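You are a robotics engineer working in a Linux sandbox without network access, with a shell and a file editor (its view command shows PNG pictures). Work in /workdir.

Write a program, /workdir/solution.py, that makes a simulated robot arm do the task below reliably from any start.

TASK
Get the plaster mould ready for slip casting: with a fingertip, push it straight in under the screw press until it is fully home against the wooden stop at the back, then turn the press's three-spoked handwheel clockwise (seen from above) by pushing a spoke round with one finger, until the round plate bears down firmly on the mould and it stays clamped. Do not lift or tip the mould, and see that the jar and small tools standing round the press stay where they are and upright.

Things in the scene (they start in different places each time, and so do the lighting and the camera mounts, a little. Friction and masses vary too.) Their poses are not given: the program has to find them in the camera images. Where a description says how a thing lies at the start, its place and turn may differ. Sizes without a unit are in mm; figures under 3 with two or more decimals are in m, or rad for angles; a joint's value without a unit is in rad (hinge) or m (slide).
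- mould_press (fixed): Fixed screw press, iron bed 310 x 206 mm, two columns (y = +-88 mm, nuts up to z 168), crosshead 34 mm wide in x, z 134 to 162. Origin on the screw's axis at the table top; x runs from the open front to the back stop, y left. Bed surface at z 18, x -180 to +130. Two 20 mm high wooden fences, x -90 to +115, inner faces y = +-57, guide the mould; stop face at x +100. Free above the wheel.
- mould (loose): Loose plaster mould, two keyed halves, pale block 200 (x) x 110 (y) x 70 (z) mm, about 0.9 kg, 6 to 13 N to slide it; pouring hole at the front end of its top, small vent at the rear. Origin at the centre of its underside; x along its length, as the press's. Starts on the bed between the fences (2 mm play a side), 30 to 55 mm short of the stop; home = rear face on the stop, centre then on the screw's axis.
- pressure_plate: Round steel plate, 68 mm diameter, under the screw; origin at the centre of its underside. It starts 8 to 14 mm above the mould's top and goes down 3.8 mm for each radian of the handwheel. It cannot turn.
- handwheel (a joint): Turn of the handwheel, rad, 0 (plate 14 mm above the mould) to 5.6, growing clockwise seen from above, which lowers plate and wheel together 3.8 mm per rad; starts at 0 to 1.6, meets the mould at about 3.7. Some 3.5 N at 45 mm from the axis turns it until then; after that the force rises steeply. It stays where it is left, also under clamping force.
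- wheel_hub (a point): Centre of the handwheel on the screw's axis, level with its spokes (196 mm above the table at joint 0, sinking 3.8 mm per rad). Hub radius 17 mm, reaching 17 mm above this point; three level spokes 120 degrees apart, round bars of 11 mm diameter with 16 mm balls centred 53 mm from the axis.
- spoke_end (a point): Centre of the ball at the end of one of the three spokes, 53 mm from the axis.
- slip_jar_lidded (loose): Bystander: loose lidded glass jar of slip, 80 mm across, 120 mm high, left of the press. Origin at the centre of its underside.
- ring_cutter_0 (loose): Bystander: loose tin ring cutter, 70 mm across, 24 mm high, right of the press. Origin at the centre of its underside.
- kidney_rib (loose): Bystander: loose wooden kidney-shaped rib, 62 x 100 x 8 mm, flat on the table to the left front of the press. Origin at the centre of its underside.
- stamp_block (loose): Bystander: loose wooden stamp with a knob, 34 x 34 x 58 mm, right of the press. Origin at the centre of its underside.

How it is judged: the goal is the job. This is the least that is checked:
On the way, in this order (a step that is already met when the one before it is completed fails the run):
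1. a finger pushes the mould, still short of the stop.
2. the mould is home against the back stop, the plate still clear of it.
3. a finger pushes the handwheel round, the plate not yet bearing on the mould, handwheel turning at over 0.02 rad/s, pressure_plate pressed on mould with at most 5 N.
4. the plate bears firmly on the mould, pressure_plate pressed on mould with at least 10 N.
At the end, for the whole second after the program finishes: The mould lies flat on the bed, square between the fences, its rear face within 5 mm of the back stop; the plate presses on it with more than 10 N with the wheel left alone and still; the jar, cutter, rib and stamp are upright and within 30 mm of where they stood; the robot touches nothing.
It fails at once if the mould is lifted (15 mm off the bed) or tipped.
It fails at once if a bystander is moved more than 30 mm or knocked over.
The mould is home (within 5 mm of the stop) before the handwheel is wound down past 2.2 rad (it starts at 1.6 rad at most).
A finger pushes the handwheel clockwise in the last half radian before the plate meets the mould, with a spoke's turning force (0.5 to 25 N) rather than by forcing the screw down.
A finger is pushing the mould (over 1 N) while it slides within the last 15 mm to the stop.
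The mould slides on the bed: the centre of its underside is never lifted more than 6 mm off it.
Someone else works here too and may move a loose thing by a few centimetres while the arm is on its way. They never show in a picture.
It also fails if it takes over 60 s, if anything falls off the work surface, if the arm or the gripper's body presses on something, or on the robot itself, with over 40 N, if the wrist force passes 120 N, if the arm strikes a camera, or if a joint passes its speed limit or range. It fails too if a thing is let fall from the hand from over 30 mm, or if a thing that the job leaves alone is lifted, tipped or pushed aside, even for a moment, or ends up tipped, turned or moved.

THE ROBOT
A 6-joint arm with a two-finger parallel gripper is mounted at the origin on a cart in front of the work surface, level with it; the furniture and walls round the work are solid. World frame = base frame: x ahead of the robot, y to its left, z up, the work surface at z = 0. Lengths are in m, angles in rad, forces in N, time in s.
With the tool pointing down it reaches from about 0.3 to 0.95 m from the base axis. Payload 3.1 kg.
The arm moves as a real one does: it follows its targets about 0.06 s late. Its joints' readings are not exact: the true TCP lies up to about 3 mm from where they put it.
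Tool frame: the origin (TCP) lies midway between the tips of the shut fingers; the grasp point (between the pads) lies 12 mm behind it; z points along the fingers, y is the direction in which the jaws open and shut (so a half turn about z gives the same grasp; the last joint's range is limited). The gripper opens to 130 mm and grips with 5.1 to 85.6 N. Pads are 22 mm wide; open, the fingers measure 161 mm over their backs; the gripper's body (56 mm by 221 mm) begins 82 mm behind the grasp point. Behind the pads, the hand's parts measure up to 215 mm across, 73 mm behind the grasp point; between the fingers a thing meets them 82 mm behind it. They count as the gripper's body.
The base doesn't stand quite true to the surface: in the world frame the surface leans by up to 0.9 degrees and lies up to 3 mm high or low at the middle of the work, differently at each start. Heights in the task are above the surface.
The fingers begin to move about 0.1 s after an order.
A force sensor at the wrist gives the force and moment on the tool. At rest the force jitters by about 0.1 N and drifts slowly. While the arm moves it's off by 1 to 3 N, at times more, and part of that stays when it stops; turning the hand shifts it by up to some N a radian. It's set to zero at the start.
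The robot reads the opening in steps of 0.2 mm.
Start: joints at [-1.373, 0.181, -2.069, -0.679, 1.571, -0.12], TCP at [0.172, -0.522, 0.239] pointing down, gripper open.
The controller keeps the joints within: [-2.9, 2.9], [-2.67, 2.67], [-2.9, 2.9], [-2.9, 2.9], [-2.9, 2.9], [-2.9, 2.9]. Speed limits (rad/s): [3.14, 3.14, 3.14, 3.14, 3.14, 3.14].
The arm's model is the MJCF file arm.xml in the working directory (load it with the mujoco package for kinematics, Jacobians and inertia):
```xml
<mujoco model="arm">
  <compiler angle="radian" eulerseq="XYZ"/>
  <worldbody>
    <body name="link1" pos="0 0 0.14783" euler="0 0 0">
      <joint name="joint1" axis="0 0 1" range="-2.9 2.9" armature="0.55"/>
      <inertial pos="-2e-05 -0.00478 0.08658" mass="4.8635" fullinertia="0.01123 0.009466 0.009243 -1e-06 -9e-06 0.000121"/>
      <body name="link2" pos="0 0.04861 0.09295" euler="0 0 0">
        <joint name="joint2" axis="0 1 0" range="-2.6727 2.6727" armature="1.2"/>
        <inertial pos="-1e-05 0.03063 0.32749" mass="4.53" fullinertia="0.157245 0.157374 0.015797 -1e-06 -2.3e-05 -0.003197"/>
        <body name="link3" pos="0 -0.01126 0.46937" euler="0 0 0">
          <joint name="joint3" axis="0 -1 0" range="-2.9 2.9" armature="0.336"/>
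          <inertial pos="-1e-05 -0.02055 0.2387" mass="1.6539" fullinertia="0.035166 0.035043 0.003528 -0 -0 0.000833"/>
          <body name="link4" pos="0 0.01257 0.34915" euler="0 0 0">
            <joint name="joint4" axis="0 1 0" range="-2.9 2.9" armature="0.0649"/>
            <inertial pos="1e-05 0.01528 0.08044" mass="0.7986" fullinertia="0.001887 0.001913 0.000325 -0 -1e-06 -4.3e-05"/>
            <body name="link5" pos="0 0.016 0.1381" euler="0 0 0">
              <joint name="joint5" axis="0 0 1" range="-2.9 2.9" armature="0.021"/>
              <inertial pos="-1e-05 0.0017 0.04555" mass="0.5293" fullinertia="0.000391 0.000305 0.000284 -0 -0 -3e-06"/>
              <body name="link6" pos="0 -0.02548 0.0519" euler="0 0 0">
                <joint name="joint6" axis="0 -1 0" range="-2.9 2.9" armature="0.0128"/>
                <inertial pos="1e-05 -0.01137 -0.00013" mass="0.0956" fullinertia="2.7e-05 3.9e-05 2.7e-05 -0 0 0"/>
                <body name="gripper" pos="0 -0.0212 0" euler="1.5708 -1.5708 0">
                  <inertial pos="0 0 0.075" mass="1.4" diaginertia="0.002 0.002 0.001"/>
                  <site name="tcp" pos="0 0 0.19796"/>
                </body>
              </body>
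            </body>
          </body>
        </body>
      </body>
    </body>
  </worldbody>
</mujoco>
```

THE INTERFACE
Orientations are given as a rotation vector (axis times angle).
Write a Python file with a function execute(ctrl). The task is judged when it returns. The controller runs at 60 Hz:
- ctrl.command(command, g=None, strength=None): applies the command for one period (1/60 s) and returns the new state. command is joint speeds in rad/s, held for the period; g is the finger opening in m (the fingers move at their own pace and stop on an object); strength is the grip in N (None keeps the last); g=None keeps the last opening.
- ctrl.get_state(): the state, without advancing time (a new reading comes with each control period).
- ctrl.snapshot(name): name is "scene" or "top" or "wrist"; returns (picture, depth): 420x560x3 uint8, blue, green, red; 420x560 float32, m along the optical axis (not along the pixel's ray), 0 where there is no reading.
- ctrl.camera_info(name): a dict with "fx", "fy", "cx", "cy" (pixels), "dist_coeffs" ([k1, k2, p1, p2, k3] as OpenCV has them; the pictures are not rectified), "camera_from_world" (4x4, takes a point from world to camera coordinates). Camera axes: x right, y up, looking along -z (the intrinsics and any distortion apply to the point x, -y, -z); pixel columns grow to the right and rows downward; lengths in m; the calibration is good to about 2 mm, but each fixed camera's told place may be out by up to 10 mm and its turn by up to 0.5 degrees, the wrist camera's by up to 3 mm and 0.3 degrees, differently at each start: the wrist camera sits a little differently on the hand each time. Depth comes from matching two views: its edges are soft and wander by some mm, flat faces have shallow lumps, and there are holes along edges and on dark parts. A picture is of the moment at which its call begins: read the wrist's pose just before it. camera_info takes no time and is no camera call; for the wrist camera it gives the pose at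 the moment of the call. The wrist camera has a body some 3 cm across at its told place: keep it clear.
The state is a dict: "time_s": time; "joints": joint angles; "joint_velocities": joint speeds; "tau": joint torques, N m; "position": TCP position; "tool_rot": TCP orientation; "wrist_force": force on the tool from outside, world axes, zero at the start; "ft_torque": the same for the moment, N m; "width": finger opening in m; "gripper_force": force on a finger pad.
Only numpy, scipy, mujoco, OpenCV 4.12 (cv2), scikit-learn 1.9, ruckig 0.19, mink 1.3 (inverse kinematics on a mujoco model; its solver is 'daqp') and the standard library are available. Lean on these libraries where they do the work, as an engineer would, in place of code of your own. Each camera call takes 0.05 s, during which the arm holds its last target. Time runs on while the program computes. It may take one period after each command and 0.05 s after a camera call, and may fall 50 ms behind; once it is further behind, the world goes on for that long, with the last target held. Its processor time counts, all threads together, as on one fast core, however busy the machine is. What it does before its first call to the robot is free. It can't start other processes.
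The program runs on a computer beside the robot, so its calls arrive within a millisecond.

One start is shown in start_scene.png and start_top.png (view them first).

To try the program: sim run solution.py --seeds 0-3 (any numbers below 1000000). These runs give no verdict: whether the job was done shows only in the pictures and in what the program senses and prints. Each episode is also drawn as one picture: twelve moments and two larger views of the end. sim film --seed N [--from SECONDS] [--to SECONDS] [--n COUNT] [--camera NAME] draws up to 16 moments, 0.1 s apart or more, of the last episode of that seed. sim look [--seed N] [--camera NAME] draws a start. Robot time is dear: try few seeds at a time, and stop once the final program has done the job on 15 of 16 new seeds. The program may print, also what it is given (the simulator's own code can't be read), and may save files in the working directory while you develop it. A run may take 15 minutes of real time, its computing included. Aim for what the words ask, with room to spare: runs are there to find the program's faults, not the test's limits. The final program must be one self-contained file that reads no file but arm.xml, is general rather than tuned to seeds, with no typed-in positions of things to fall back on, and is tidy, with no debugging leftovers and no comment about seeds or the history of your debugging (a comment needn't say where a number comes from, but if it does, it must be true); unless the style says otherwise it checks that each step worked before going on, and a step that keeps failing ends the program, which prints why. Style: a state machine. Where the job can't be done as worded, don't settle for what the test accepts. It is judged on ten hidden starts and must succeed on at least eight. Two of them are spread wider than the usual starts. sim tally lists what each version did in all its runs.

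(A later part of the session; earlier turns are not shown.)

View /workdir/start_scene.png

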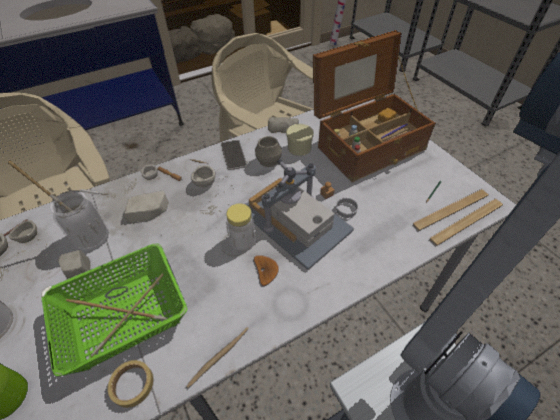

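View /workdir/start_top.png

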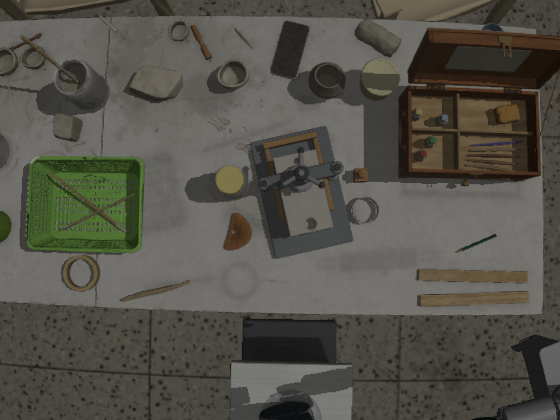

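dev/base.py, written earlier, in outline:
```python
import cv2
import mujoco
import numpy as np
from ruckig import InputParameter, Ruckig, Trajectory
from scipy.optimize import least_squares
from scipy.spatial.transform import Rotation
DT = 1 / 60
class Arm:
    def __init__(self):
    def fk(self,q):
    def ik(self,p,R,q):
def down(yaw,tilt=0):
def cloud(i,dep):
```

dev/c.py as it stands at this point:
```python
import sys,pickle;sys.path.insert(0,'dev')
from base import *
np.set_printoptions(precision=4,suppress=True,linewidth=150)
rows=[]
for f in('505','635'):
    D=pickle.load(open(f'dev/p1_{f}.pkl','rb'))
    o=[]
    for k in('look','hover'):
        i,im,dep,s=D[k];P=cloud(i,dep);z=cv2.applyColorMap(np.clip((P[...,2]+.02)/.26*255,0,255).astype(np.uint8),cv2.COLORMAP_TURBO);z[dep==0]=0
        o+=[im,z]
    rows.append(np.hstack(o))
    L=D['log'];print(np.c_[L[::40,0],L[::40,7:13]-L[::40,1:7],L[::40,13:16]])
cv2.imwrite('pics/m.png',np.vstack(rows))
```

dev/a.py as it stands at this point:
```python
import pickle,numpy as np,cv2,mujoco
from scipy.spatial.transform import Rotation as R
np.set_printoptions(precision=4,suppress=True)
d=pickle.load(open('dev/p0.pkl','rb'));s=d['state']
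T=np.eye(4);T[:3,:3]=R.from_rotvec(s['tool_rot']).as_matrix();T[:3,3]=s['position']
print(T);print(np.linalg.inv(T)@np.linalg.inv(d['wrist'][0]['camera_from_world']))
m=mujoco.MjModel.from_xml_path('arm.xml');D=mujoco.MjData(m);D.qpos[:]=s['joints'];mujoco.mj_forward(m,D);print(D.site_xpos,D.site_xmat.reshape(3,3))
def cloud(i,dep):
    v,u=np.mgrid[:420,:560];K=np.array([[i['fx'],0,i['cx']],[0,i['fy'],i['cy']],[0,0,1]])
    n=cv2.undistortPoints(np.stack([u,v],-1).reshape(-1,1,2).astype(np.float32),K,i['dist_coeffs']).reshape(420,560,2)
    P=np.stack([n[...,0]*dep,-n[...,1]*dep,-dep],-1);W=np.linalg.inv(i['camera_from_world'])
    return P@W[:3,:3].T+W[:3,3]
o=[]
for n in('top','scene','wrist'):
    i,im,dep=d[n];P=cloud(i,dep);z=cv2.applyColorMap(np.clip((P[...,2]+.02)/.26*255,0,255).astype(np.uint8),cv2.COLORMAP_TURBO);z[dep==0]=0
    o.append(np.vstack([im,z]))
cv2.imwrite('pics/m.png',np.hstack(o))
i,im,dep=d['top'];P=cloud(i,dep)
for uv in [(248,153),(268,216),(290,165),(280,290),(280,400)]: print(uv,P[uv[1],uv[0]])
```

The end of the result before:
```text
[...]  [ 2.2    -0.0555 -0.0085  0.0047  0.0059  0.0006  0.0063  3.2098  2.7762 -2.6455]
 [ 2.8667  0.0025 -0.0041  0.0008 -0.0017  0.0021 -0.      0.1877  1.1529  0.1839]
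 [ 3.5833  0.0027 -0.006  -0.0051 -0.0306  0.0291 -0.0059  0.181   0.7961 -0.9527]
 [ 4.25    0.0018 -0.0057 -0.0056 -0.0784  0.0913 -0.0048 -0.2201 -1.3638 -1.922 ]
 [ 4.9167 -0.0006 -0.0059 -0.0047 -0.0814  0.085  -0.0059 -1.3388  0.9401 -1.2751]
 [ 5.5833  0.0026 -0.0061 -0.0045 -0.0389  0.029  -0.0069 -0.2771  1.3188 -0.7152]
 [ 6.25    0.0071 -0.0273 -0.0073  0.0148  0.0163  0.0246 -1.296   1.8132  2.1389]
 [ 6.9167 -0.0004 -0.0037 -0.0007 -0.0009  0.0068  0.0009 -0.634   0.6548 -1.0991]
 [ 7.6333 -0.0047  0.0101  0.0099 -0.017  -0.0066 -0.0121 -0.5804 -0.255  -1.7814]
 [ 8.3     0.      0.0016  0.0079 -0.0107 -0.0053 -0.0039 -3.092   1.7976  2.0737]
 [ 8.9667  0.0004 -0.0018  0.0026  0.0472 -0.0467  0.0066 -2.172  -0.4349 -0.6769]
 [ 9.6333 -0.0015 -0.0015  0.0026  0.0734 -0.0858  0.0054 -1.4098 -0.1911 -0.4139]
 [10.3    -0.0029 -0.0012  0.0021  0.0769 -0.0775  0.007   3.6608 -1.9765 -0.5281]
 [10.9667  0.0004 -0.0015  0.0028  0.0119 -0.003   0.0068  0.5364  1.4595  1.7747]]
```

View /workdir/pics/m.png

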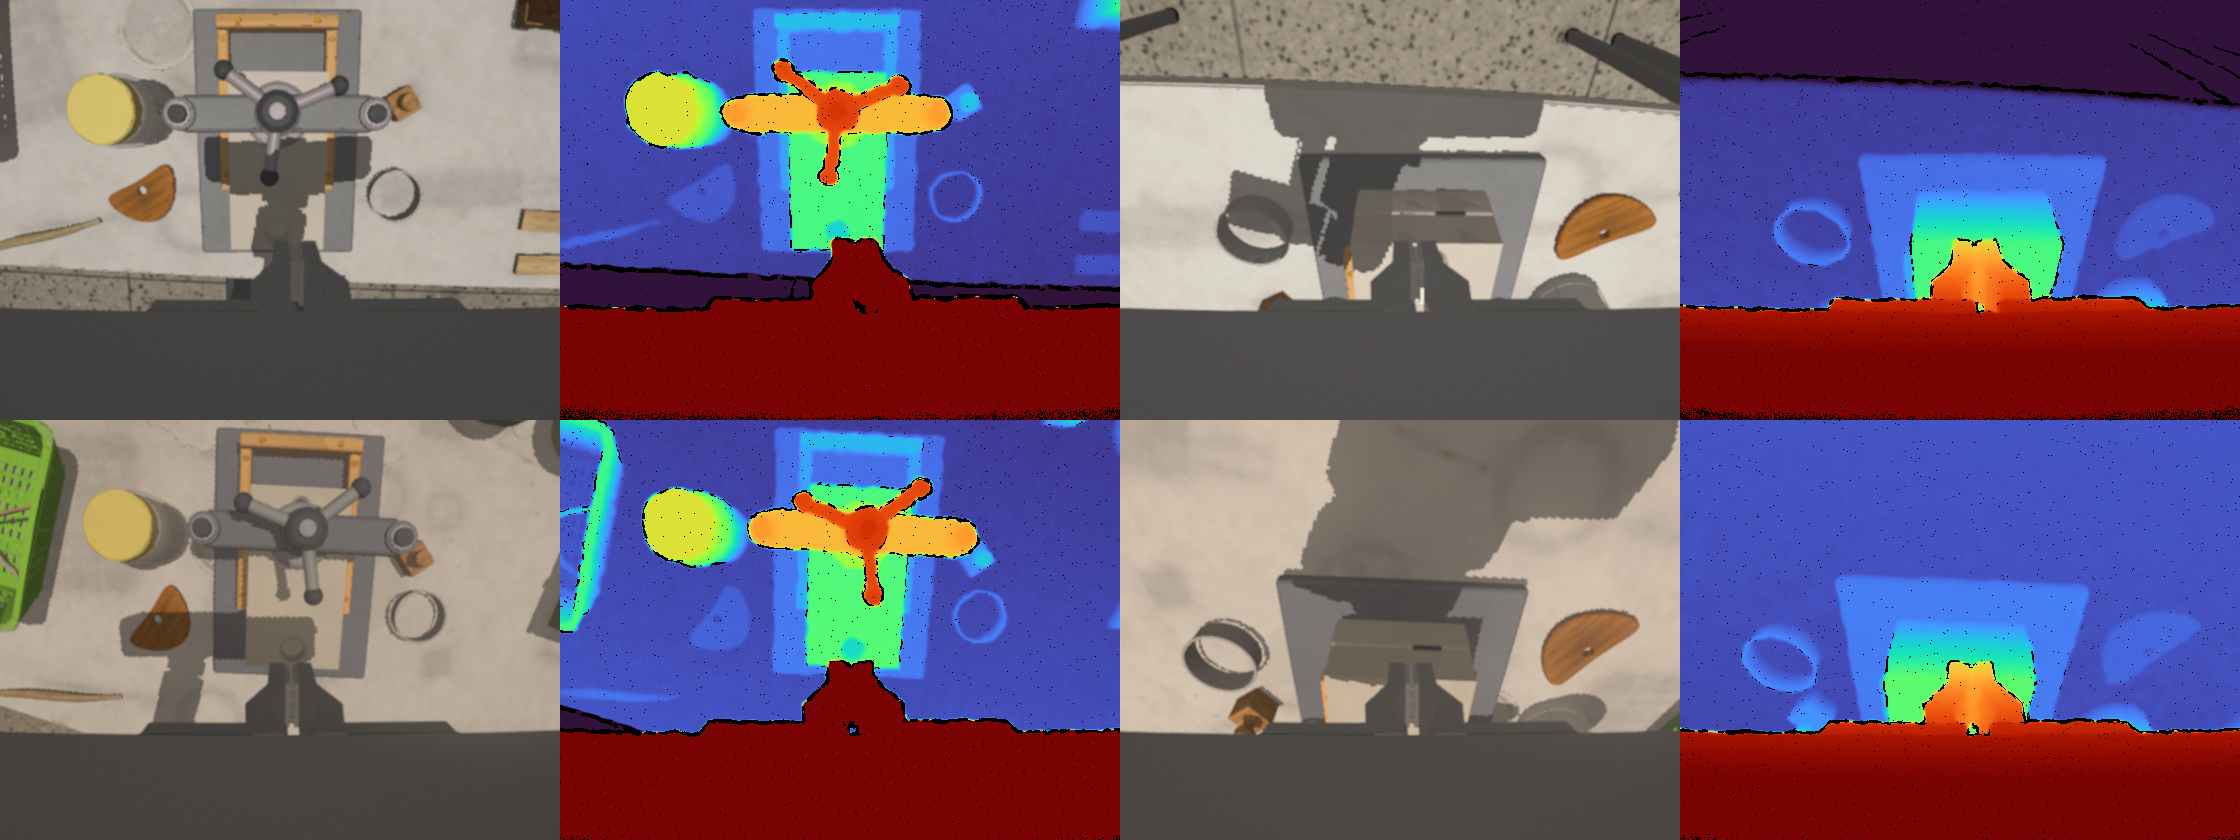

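```bash
cd /workdir; cat > dev/c.py <<'E'
import sys,pickle;sys.path.insert(0,'dev')
from base import *
np.set_printoptions(precision=4,suppress=True,linewidth=150)
def plot(a,b,c,lo,hi,sc=2000,n=(700,700),o=(350,350)):
    im=np.zeros(n+(3,),np.uint8);r=(o[0]-a*sc).astype(int);cc=(o[1]-b*sc).astype(int);k=(r>=0)&(r<n[0]-1)&(cc>=0)&(cc<n[1]-1)
    col=cv2.applyColorMap(np.clip((c-lo)/(hi-lo)*255,0,255).astype(np.uint8)[:,None],cv2.COLORMAP_TURBO)[:,0]
    im[::int(sc/100)]=40;im[:,::int(sc/100)]=40
    od=np.argsort(c[k])
    for dr in(0,1):
      for dc in(0,1): im[r[k][od]+dr,cc[k][od]+dc]=col[k][od]
    return im
D=pickle.load(open('dev/p1_505.pkl','rb'));x,y,yaw,pl=D['c']
i,im,dep,s=D['look'];P=cloud(i,dep)[dep>0];Q=(P-[x,y,0])@Rotation.from_euler('z',yaw).as_matrix();Q=Q[Q[:,2]<.25]
o=[plot(Q[:,0],Q[:,1],Q[:,2],0,.22,o=(300,360))]
k=(abs(Q[:,0])<.07)&(abs(Q[:,1])<.12);o.append(plot(Q[k,2],Q[k,1],Q[k,0],-.07,.07,sc=3000,o=(690,360)))
T=(P-s['position'])@Rotation.from_rotvec(s['tool_rot']).as_matrix();T=T[(T[:,2]<.02)]
o.append(plot(-T[:,2],T[:,1],T[:,0],-.03,.03,sc=5000,o=(600,350)))
i,im,dep,s=D['hover'];P=cloud(i,dep)[dep>0];Q=(P-[x,y,0])@Rotation.from_euler('z',yaw).as_matrix();k=abs(Q[:,1])<.045
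o2=[plot(Q[k,2],-Q[k,0],Q[k,1],-.05,.05,sc=3000,o=(660,900))]
d=pickle.load(open('dev/p0.pkl','rb'));s=d['state'];i,im,dep=d['wrist'];P=cloud(i,dep)[dep>0];T=(P-s['position'])@Rotation.from_rotvec(s['tool_rot']).as_matrix();T=T[(T[:,2]<.02)]
o2.append(plot(-T[:,2],T[:,1],T[:,0],-.03,.03,sc=4000,o=(600,360)))
o2.append(cv2.resize(D['look'][1][40:320,150:430],(700,700),interpolation=cv2.INTER_CUBIC))
cv2.imwrite('pics/m.png',np.vstack([np.hstack(o),np.hstack(o2)]))
E
python dev/c.py
```

View /workdir/pics/m.png

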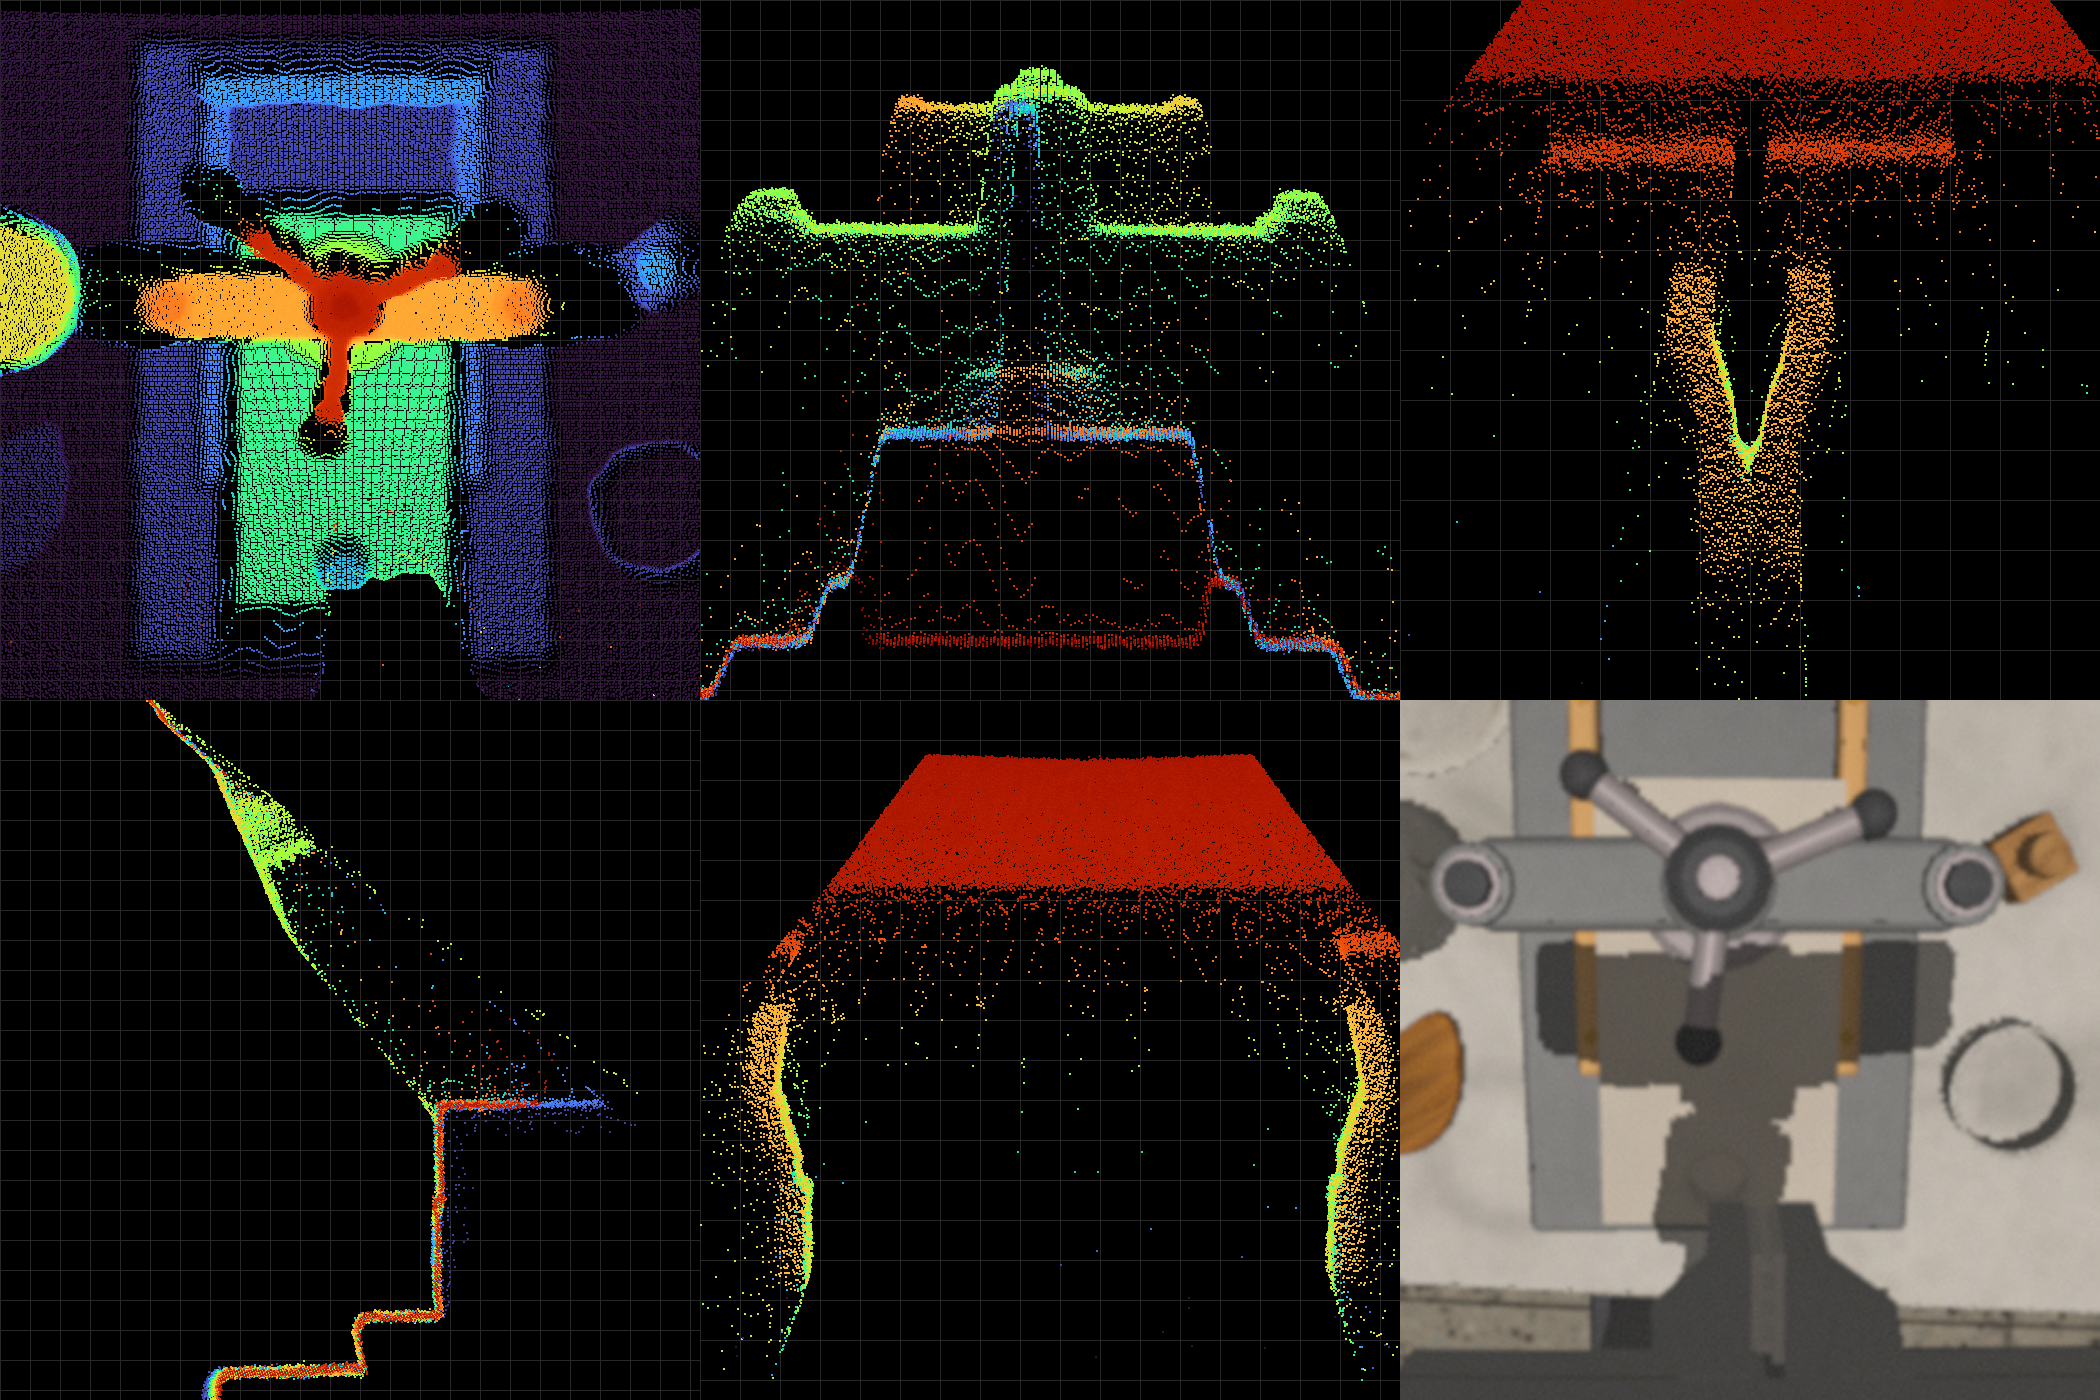

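```bash
cd /workdir; cat > solution.py <<'E'
"""Push a plaster mould home under a screw press, then clamp it with the handwheel.

State machine (class Job):

    find_press -> survey -> reach_mould -> push_mould -> leave_mould -> survey
                  survey -> seat_finger -> turn_wheel -> leave_wheel -> survey -> done

`survey` measures the press, the mould and the wheel with the wrist camera and
picks the next step from what it sees, so it also checks the step before it.
Lengths are in m, angles in rad, forces in N.
"""
from collections import Counter, deque
from dataclasses import dataclass

import cv2
import mink
import mujoco
import numpy as np
from ruckig import InputParameter, OutputParameter, Result, Ruckig
from scipy.optimize import least_squares
from scipy.spatial.transform import Rotation

# The press and the mould, in the press's frame.
BED_FRONT, BED_BACK, BED_HALF_WIDTH, BED_TOP = -0.180, 0.130, 0.103, 0.018
CROSSHEAD_HALF_WIDTH, CROSSHEAD_TOP = 0.017, 0.162
COLUMN_Y, NUT_TOP = 0.088, 0.168
MOULD_HALF_LENGTH, MOULD_HALF_WIDTH, MOULD_TOP = 0.100, 0.055, 0.088
MOULD_TYPICAL_GAP = 0.042
WHEEL_TOP_HEIGHT, SCREW_LEAD, WHEEL_MEETS_MOULD = 0.196, 0.0038, 3.7
HUB_RADIUS, HUB_RISE = 0.017, 0.017
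SPOKE_LENGTH, BALL_RADIUS, SPOKE_PITCH = 0.053, 0.008, 2 * np.pi / 3

# The robot.
DT = 1 / 60
FINGER_HALF_WIDTH, FINGER_THICKNESS = 0.011, 0.0105
GRIP = 60.0
JOINT_SPEED = np.array([1.2, 1.0, 1.0, 1.6, 1.8, 1.8])
JOINT_ACCEL = 2.5
LAST_JOINT_RANGE = 2.82
# Joints 2 to 6 with the hand raised, for the two branches of the wrist.
WRIST_OUTWARD = np.array([0.21, -1.77, -0.41, np.pi / 2, 0.0])
WRIST_FOLDED = np.array([0.21, -1.77, 2.38, -np.pi / 2, 0.0])
BUMP_FORCE, CRASH_FORCE = 9.0, 25.0

# The job.
SURVEY_SPOT = (-0.085, 0.0, 0.31)
HOVER_SPOT = (-0.195, 0.0, 0.14)
PUSH_HEIGHT = 0.039         # on the mould's lower half, so that it cannot tip
PUSH_TWIST = 0.25           # about the fingers, so that one fingertip leads
PUSH_STANDOFF = 0.012
HOME_FORCE, HOME_TOLERANCE = 22.0, 0.0035
FINGER_RADIUS = 0.047       # from the screw's axis
FINGER_DEPTH = 0.011        # of the tip below the spokes' centres
FINGER_LEAD_IN = 0.25       # angle between finger and spoke on the way down
CLAMP_FORCE = 10.0          # at the spoke, over the force that turns the free wheel
MAX_TRIES, TIME_LIMIT = 3, 55.0


class StepFailed(Exception):
    """A step did not have the effect that it should have."""


def require(condition, reason):
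    if not condition:
        raise StepFailed(reason)


def turn(axis, angle):
    return Rotation.from_euler(axis, angle).as_matrix()


def hand(yaw, tilt=0.0, twist=0.0):
    """Orientation of a hand that points down, its camera towards `yaw`."""
    return turn("z", yaw) @ turn("y", tilt) @ turn("x", np.pi) @ turn("z", twist)


@dataclass
class Frame:
    """A right-handed frame, given in world coordinates."""
    origin: np.ndarray
    axes: np.ndarray

    def local(self, points):
        return (points - self.origin) @ self.axes

    def pose(self, position, orientation):
        """World position and orientation of a pose given in this frame."""
        return self.origin + self.axes @ position, self.axes @ orientation

    def moved(self, x, y, yaw):
        return Frame(*self.pose((x, y, 0.0), turn("z", yaw)))


@dataclass
class Wheel:
    spoke_angle: float      # of one spoke, anticlockwise from the press's x axis
    height: float           # of the spokes' centres

    @property
    def wound(self):
        return (WHEEL_TOP_HEIGHT - self.height) / SCREW_LEAD


# ---------------------------------------------------------------- perception

def point_cloud(info, depth):
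    """World points of all the pixels that have a depth reading."""
    rows, cols = np.nonzero(depth > 0)
    matrix = np.array([[info["fx"], 0, info["cx"]], [0, info["fy"], info["cy"]], [0, 0, 1]])
    pixels = np.c_[cols, rows].astype(np.float32)[:, None]
    rays = cv2.undistortPoints(pixels, matrix, np.asarray(info["dist_coeffs"]))[:, 0]
    points = np.c_[rays[:, 0], -rays[:, 1], -np.ones(len(rays))] * depth[rows, cols, None]
    camera = np.linalg.inv(info["camera_from_world"])
    return points @ camera[:3, :3].T + camera[:3, 3]


def within(points, x=(-np.inf, np.inf), y=(-np.inf, np.inf), z=(-np.inf, np.inf)):
    low, high = np.array([x, y, z]).T
    return points[((points > low) & (points < high)).all(axis=1)]


def table_frame(points):
    """A frame that lies in the work surface, fitted to the points near z = 0."""
    near = within(points, z=(-0.025, 0.025))[::20]
    require(len(near) > 300, "the work surface is not in view")
    design = np.c_[near[:, :2], np.ones(len(near))]
    slope_x, slope_y, height = least_squares(
        lambda plane: design @ plane - near[:, 2], np.zeros(3), jac=lambda _: design,
        loss="cauchy", f_scale=0.002).x
    return Frame(np.array([0.0, 0.0, height]), turn("y", -slope_x) @ turn("x", slope_y))


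def press_template(yaw, cell, half_cells):
    """Height map of the press with the mould in it, and the mask of its bed."""
    steps = np.arange(-half_cells, half_cells + 1) * cell
    grid = np.stack(np.meshgrid(steps, steps, indexing="ij"), axis=-1)
    x, y = np.moveaxis(grid @ turn("z", yaw)[:2, :2], -1, 0)
    bed = (x > BED_FRONT) & (x < BED_BACK) & (abs(y) < BED_HALF_WIDTH)
    heights = np.full(x.shape, BED_TOP, np.float32)
    mould = (abs(x + MOULD_TYPICAL_GAP) < MOULD_HALF_LENGTH) & (abs(y) < MOULD_HALF_WIDTH)
    heights[mould] = MOULD_TOP
    heights[abs(x) < CROSSHEAD_HALF_WIDTH] = CROSSHEAD_TOP
    heights[np.hypot(x, y) < HUB_RADIUS] = WHEEL_TOP_HEIGHT
    return heights, bed.astype(np.float32)


def locate_press(points):
    """The press's frame to about a centimetre, from a view of the whole table."""
    cell, half_cells = 0.005, 42
    span_x, span_y = (0.15, 1.05), (-0.55, 0.55)
    points = within(points, x=span_x, y=span_y)
    table = table_frame(points)
    points = within(table.local(points), x=span_x, y=span_y, z=(-0.02, 0.35))
    corner = np.array([span_x[0], span_y[0]])
    cells = np.rint((points[:, :2] - corner) / cell).astype(int)
    heights = np.zeros(cells.max(axis=0) + 1, np.float32)
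    np.maximum.at(heights, tuple(cells.T), points[:, 2].astype(np.float32))

    matches = []
    for yaw in np.radians(np.arange(-60, 61, 3)):
        template, mask = press_template(yaw, cell, half_cells)
        errors = cv2.matchTemplate(heights, template, cv2.TM_SQDIFF, mask=mask) / mask.sum()
        error, _, (col, row), _ = cv2.minMaxLoc(errors)
        matches.append((error, *(corner + (np.array([row, col]) + half_cells) * cell), yaw))
    error, x, y, yaw = min(matches)
    require(error < 0.038 ** 2, "nothing on the table has the shape of the press")
    return table.moved(x, y, yaw)


def refine_press(points, rough):
    """The press's frame from a close view: the table, and the nuts on the columns."""
    table = table_frame(points)
    x, y, _ = table.local(rough.origin)
    heading = rough.axes[:, 0] @ table.axes
    frame = table.moved(x, y, np.arctan2(heading[1], heading[0]))
    tops = within(frame.local(points), x=(-0.04, 0.04), z=(NUT_TOP - 0.005, NUT_TOP + 0.005))
    nuts = []
    for side in (COLUMN_Y, -COLUMN_Y):
        nut = within(tops, y=(side - 0.03, side + 0.03))[:, :2]
        require(len(nut) > 40, "a column of the press is not in view")
        nuts.append(np.median(nut, axis=0))
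    across = nuts[0] - nuts[1]
    require(abs(np.linalg.norm(across) - 2 * COLUMN_Y) < 0.008, "the columns do not fit the press")
    return frame.moved(*np.mean(nuts, axis=0), np.arctan2(-across[0], across[1]))


def measure_wheel(points):
    """The handwheel, from points in the press's frame."""
    points = within(points, z=(NUT_TOP + 0.008, WHEEL_TOP_HEIGHT + HUB_RISE + 0.01))
    place = points[:, 0] + 1j * points[:, 1]
    hub = points[abs(place) < 0.005]
    spokes = place[(abs(place) > HUB_RADIUS + 0.008) & (abs(place) < SPOKE_LENGTH + BALL_RADIUS)]
    require(len(hub) > 10 and len(spokes) > 150, "the handwheel is not in view")
    threefold = np.mean((spokes / abs(spokes)) ** 3)
    require(abs(threefold) > 0.7, "the spokes cannot be made out")
    return Wheel(np.angle(threefold) / 3, np.percentile(hub[:, 2], 75) - HUB_RISE)


def measure_gap(points):
    """How far the mould is short of the stop, from the two ends of its top."""
    top = within(points, x=(-0.25, 0.13), y=(-0.045, 0.045), z=(MOULD_TOP - 0.004, MOULD_TOP + 0.004))
    require(len(top) > 1000, "the mould is not lying on the bed")
    return -np.mean(np.percentile(top[:, 0], (0.5, 99.5)))


def measure_front_face(points):
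    """The x of the mould's front face, from points in the press's frame."""
    face = within(points, x=(-0.25, -0.07), y=(-0.04, 0.04), z=(BED_TOP + 0.012, MOULD_TOP - 0.02))
    require(len(face) > 200, "the mould's front face is not in view")
    return np.median(face[:, 0])


# -------------------------------------------------------------------- motion

class Arm:
    """Smooth, force-guarded moves with the fingers shut."""

    def __init__(self, ctrl):
        model = mujoco.MjModel.from_xml_path("arm.xml")
        self.config = mink.Configuration(model)
        self.task = mink.FrameTask("tcp", "site", position_cost=1.0, orientation_cost=0.3)
        self.limits = [mink.ConfigurationLimit(model)]
        self.ctrl = ctrl
        self.state = ctrl.get_state()
        self.target = np.array(self.state["joints"])
        self.readings = deque([self.state["wrist_force"]], maxlen=6)
        self.force_zero = np.zeros(3)

    @property
    def force(self):
        """Force on the tool since the last `settle`, lightly smoothed."""
        return np.mean(list(self.readings)[-3:], axis=0) - self.force_zero

    def pose(self):
        """Position and orientation of the TCP at the present joint targets."""
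        self.config.update(self.target)
        tcp = self.config.get_transform_frame_to_world("tcp", "site")
        return tcp.translation(), tcp.rotation().as_matrix()

    def solve(self, pose, guess):
        position, orientation = pose
        self.task.set_target(
            mink.SE3.from_rotation_and_translation(mink.SO3.from_matrix(orientation), position))
        self.config.update(guess)
        for _ in range(100):
            error = np.linalg.norm(self.task.compute_error(self.config))
            if error < 1e-5:
                break
            step = mink.solve_ik(self.config, [self.task], 1.0, "daqp", 1e-6, limits=self.limits)
            self.config.integrate_inplace(step / max(1.0, abs(step).max() / 0.3), 1.0)
        require(error < 1e-3, "a pose is out of the arm's reach")
        return self.config.q

    def step(self, joints):
        speeds = np.clip((joints - self.target) / DT, -1.4 * JOINT_SPEED, 1.4 * JOINT_SPEED)
        self.state = self.ctrl.command(speeds, g=0.0, strength=GRIP)
        self.target = self.target + speeds * DT
        self.readings.append(self.state["wrist_force"])

    def hold(self, seconds):
        for _ in range(round(seconds / DT)):
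            self.step(self.target)

    def settle(self):
        """Come to rest in free air, and take joints and force as they then read."""
        self.hold(0.3)
        self.target = np.array(self.state["joints"])
        self.force_zero = np.mean(self.readings, axis=0)

    def look(self, camera):
        info = self.ctrl.camera_info(camera)
        return point_cloud(info, self.ctrl.snapshot(camera)[1])

    @staticmethod
    def profile(start, goal, speed, accel):
        """Jerk-limited positions from `start` to `goal`, one for each control period."""
        count = len(start)
        planner, plan, out = Ruckig(count, DT), InputParameter(count), OutputParameter(count)
        plan.current_position, plan.target_position = start, goal
        plan.max_velocity = speed
        plan.max_acceleration, plan.max_jerk = [accel] * count, [6 * accel] * count
        result = Result.Working
        while result == Result.Working:
            result = planner.update(plan, out)
            out.pass_to_input(plan)
            yield np.array(out.new_position)

    def move_joints(self, goal):
        for joints in self.profile(self.target, goal, JOINT_SPEED, JOINT_ACCEL):
            self.step(joints)
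            require(np.linalg.norm(self.force) < CRASH_FORCE, "the hand ran into something")

    def trace(self, path, start, end, speed):
        """Follow the poses path(s) from s = start to end, yielding s after each period."""
        for (s,) in self.profile([start], [end], [speed], 5 * speed):
            self.step(self.solve(path(s), self.target))
            yield s

    def move_straight(self, position, speed, force_limit=CRASH_FORCE):
        start, orientation = self.pose()
        length = max(np.linalg.norm(position - start), 1e-6)

        def line(s):
            return start + (position - start) * s / length, orientation

        for _ in self.trace(line, 0.0, length, speed):
            require(np.linalg.norm(self.force) < force_limit, "the hand bumped into something")


# ------------------------------------------------------------- state machine

class Job:
    """Each state is a method that returns the next state, or None at the end."""

    def __init__(self, ctrl):
        self.arm = Arm(ctrl)
        self.press = None
        self.wheel = None
        self.front_face = None
        self.spoke = None           # angle of the spoke that the finger follows
        self.finger_side = None     # turn of the hand, 0 or pi: which finger pushes
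        self.turned = None          # how far the finger has gone since it met the spoke
        self.clamped_at = None      # angle at which that spoke stood when it became firm

    def run(self):
        on_failure = {
            self.find_press: self.find_press,
            self.survey: self.survey,
            self.reach_mould: self.leave_mould,
            self.push_mould: self.leave_mould,
            self.seat_finger: self.leave_wheel,
            self.turn_wheel: self.leave_wheel,
        }
        retreats = (self.leave_mould, self.leave_wheel)
        failures = Counter()
        state, stop_reason = self.find_press, None
        while state is not None:
            if self.arm.state["time_s"] > TIME_LIMIT and state != self.survey:
                stop_reason = stop_reason or "out of time"
            if stop_reason and state not in retreats:
                print(f"Stopped: {stop_reason}.")
                return
            try:
                state = state()
            except StepFailed as reason:
                print(f"{state.__name__} failed: {reason}")
                failures[state] += 1
                if failures[state] >= MAX_TRIES or state in retreats:
                    stop_reason = f"{state.__name__} cannot be done ({reason})"
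                state = on_failure.get(state, self.survey)
        print("Done: the mould is home and clamped.")

    def raised(self, wrist):
        """Joints that hold the hand high, towards the press, on one branch of the wrist."""
        x, y, _ = self.press.origin
        return np.r_[np.arctan2(y, x), wrist]

    def find_press(self):
        self.press = locate_press(self.arm.look("top"))
        return self.survey

    def survey(self):
        arm = self.arm
        arm.move_joints(arm.solve(self.press.pose(SURVEY_SPOT, hand(0.0)), self.raised(WRIST_OUTWARD)))
        arm.settle()
        points = arm.look("wrist")
        self.press = refine_press(points, self.press)
        points = self.press.local(points)
        self.wheel, gap = measure_wheel(points), measure_gap(points)
        print(f"mould {1000 * gap:.1f} mm from the stop, wheel at {self.wheel.wound:.2f} rad")

        if gap > HOME_TOLERANCE:
            require(self.wheel.wound < WHEEL_MEETS_MOULD - 0.5, "the plate is down, the mould not home")
            return self.reach_mould
        if self.clamped_at is not None:
            run_back = np.angle(np.exp(3j * (self.wheel.spoke_angle - self.clamped_at))) / 3
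            print(f"run back {run_back:.3f}")
            self.clamped_at = None
            require(run_back < 0.2, "the wheel did not stay where it was left")
            return None
        return self.seat_finger

    # The mould. The wrist is folded back for this: the other branch cannot bring
    # the hand close enough to the base while it leans away from the wheel.

    def pushing_hand(self):
        tilt = np.interp(np.linalg.norm(self.press.origin), (0.5, 0.7), (0.38, 0.55))
        return hand(np.pi, tilt, PUSH_TWIST)

    def push_pose(self, face_x):
        """Pose in which the leading fingertip touches a front face at `face_x`."""
        orientation = self.pushing_hand()
        lead = abs(orientation[0, :2]) @ (FINGER_HALF_WIDTH, FINGER_THICKNESS)
        return self.press.pose((face_x - lead, 0.0, PUSH_HEIGHT), orientation)

    def reach_mould(self):
        arm = self.arm
        arm.move_joints(self.raised(WRIST_FOLDED))
        arm.move_joints(arm.solve(self.press.pose(HOVER_SPOT, self.pushing_hand()), arm.target))
        arm.settle()
        self.front_face = measure_front_face(self.press.local(arm.look("wrist")))
        start, _ = self.push_pose(self.front_face - PUSH_STANDOFF)
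        arm.move_straight(start + 0.07 * self.press.axes[:, 2], 0.12, BUMP_FORCE)
        arm.move_straight(start, 0.08, BUMP_FORCE)
        arm.settle()
        return self.push_mould

    def push_mould(self):
        """Push until the stop resists, slowly over the last stretch."""
        arm, home = self.arm, -MOULD_HALF_LENGTH
        start = self.front_face - PUSH_STANDOFF
        slow = max(start, home - 0.008)
        for stretch in ((start, slow, 0.025), (slow, home + 0.015, 0.008)):
            for face_x in arm.trace(self.push_pose, *stretch):
                if -arm.force @ self.press.axes[:, 0] > HOME_FORCE:
                    print(f"stop at {face_x - home:.4f} front {self.front_face:.4f}")
                    require(face_x > home - 0.006, "the mould jammed short of the stop")
                    return self.leave_mould
        raise StepFailed("the stop was not felt")

    def leave_mould(self):
        arm = self.arm
        x, y, z = self.press.local(arm.pose()[0])
        if z < HOVER_SPOT[2] - 0.01:
            for spot, speed in (((x - 0.015, y, z), 0.05), ((x - 0.03, y, HOVER_SPOT[2]), 0.2)):
                arm.move_straight(self.press.pose(spot, np.eye(3))[0], speed, 2 * CRASH_FORCE)
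        arm.move_joints(self.raised(WRIST_FOLDED))
        return self.survey

    # The wheel. The hand turns with it, so the back of one finger stays on the spoke.

    def wheel_pose(self, turned, lift=0.0):
        """Pose of the finger once it has pushed the spoke `turned` rad clockwise."""
        spoke = self.spoke - turned
        height = self.wheel.height - SCREW_LEAD * max(turned, 0.0) - FINGER_DEPTH + lift
        position = turn("z", spoke) @ (FINGER_RADIUS, BALL_RADIUS + FINGER_THICKNESS, height)
        return self.press.pose(position, hand(spoke + self.finger_side))

    def seat_finger(self):
        """Lower the finger behind the spoke that leaves the last joint the most travel."""
        arm, lift = self.arm, 0.05

        def travel_used(choice):
            """Where the last joint would start, above the low end of its range."""
            spoke, side = choice
            last_joint = arm.target[5] - (spoke + FINGER_LEAD_IN + side)
            return (last_joint + LAST_JOINT_RANGE - 0.15) % (2 * np.pi)

        choices = [(self.wheel.spoke_angle + k * SPOKE_PITCH, side)
                   for k in range(3) for side in (0.0, np.pi)]
        self.spoke, self.finger_side = choice = min(choices, key=travel_used)
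        self.turned = -FINGER_LEAD_IN
        guess = np.r_[arm.target[:5], travel_used(choice) - LAST_JOINT_RANGE + 0.15]
        arm.move_joints(arm.solve(self.wheel_pose(self.turned, lift), guess))
        arm.settle()
        arm.move_straight(self.wheel_pose(self.turned)[0], 0.05, BUMP_FORCE)
        arm.settle()
        return self.turn_wheel

    def turn_wheel(self):
        """Wind the wheel until the force at the spoke climbs well over that of the free wheel."""
        arm = self.arm
        meets = WHEEL_MEETS_MOULD - self.wheel.wound
        slow = max(meets - 0.7, 0.2)
        history = []
        for stretch in ((self.turned, slow, 0.7), (slow, meets + 1.5, 0.3)):
            for self.turned in arm.trace(self.wheel_pose, *stretch):
                spoke = self.spoke - self.turned
                resistance = arm.force @ self.press.axes @ (-np.sin(spoke), np.cos(spoke), 0.0)
                history.append((self.turned, resistance))
                angles, forces = np.array(history).T
                earlier = forces[(angles > self.turned - 1.0) & (angles < self.turned - 0.5)]
                free = np.median(earlier) if len(earlier) else 0.0
                if resistance - free > CLAMP_FORCE:
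                    print(f"firm at {self.turned + self.wheel.wound:.2f} free {free:.1f} res {resistance:.1f}")
                    require(self.turned > meets - 0.5, "the wheel jammed before the plate was down")
                    arm.hold(0.3)
                    self.clamped_at = spoke
                    return self.leave_wheel
                require(np.linalg.norm(arm.force) < 1.2 * CRASH_FORCE, "the finger is caught")
                require(arm.target[5] < LAST_JOINT_RANGE, "the last joint has no travel left")
        raise StepFailed("the plate was not felt to bear on the mould")

    def leave_wheel(self):
        arm = self.arm
        if self.turned > -FINGER_LEAD_IN:
            for _ in arm.trace(self.wheel_pose, self.turned, self.turned - FINGER_LEAD_IN, 0.6):
                pass
        x, y, _ = self.press.local(arm.pose()[0])
        arm.move_straight(self.press.pose((x, y, WHEEL_TOP_HEIGHT + 0.05), np.eye(3))[0], 0.15)
        return self.survey


def execute(ctrl):
    Job(ctrl).run()
E
cat > dev/t.py <<'E'
import sys,pickle,time;sys.path.insert(0,'.')
from solution import *
np.set_printoptions(precision=4,suppress=True,linewidth=150)
for f in('505','635'):
    D=pickle.load(open(f'dev/p1_{f}.pkl','rb'));pc=lambda k:point_cloud(D[k][0],D[k][2])
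    t=time.time();r=locate_press(pc('top'));print(r.origin,r.axes[:,0],time.time()-t)
    for k in('look','look2'):
        t=time.time();P=pc(k);p=refine_press(P,r);L=p.local(P);w=measure_wheel(L);print(p.origin,p.axes[:,0],p.axes[:,2],w,w.wound,(w.spoke_angle+w.wound)%SPOKE_PITCH,measure_gap(L),time.time()-t)
        print(' hub c',within(L,z=(w.height+.012,.23))[:,:2].mean(0), 'mould z',np.median(within(L,x=(-.1,-.04),y=(-.04,.04),z=(.08,.1))[:,2]))
    print(measure_front_face(p.local(pc('hover'))))
class C:
    def get_state(s): return D['look'][3]
j=Job(C());j.press=p;print(j.pushing_hand());t=time.time();q=j.arm.solve(j.push_pose(-.15),j.raised(WRIST_FOLDED));print(q,time.time()-t);t=time.time();print(j.arm.solve(j.push_pose(-.149),q),time.time()-t)
E
python dev/t.py
```

```text
[ 0.505   0.02   -0.0028] [0.9986 0.0523 0.0121] 0.4215884208679199
[ 0.5031  0.0287 -0.0022] [0.9987 0.0511 0.0084] [-0.0082 -0.0055  1.    ] Wheel(spoke_angle=np.float64(0.9200098537281534), height=np.float64(0.1915802103425457)) 1.1631025414353475 2.083112395163501 0.05211865224276177 0.13246488571166992
 hub c [-0.0082 -0.0007] mould z 0.08790080593770289
[ 0.5032  0.029  -0.0022] [0.9984 0.0552 0.0082] [-0.0079 -0.0054  1.    ] Wheel(spoke_angle=np.float64(0.9149174807076391), height=np.float64(0.19181167326082216)) 1.1021912471520658 2.017108727859705 0.051754883394675585 0.13589763641357422
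 hub c [-0.0072 -0.0033] mould z 0.08785011923352691
-0.1524695784530174
[ 0.6299  0.12   -0.0058] [ 0.951   0.309  -0.0118] 0.33071017265319824
[ 0.6317  0.1021 -0.0015] [ 0.9608  0.2765 -0.0185] [0.0187 0.0017 0.9998] Wheel(spoke_angle=np.float64(-0.8840334231831228), height=np.float64(0.19310039209917956)) 0.7630547107422222 1.9734163899522947 0.04588892962511992 0.11478781700134277
 hub c [-0.005  -0.0028] mould z 0.08796463978726382
[ 0.6319  0.1025 -0.0015] [ 0.9622  0.2717 -0.0183] [0.0185 0.0015 0.9998] Wheel(spoke_angle=np.float64(-0.8787339936976015), height=np.float64(0.19310557511246423)) 0.7616907598778352 1.9773518685734288 0.046182412254860306 0.12244057655334473
 hub c [-0.0041 -0.0004] mould z 0.08795472042691273
-0.14364532948042696
[[-0.8507  0.2172  0.4786]
 [ 0.2474  0.9689  0.    ]
 [-0.4638  0.1184 -0.878 ]]
[-0.106   0.6984 -1.7136  1.8504 -1.7467 -0.0899] 0.0014214515686035156
[-0.1049  0.6998 -1.7104  1.8521 -1.7463 -0.0889] 0.0002880096435546875
```

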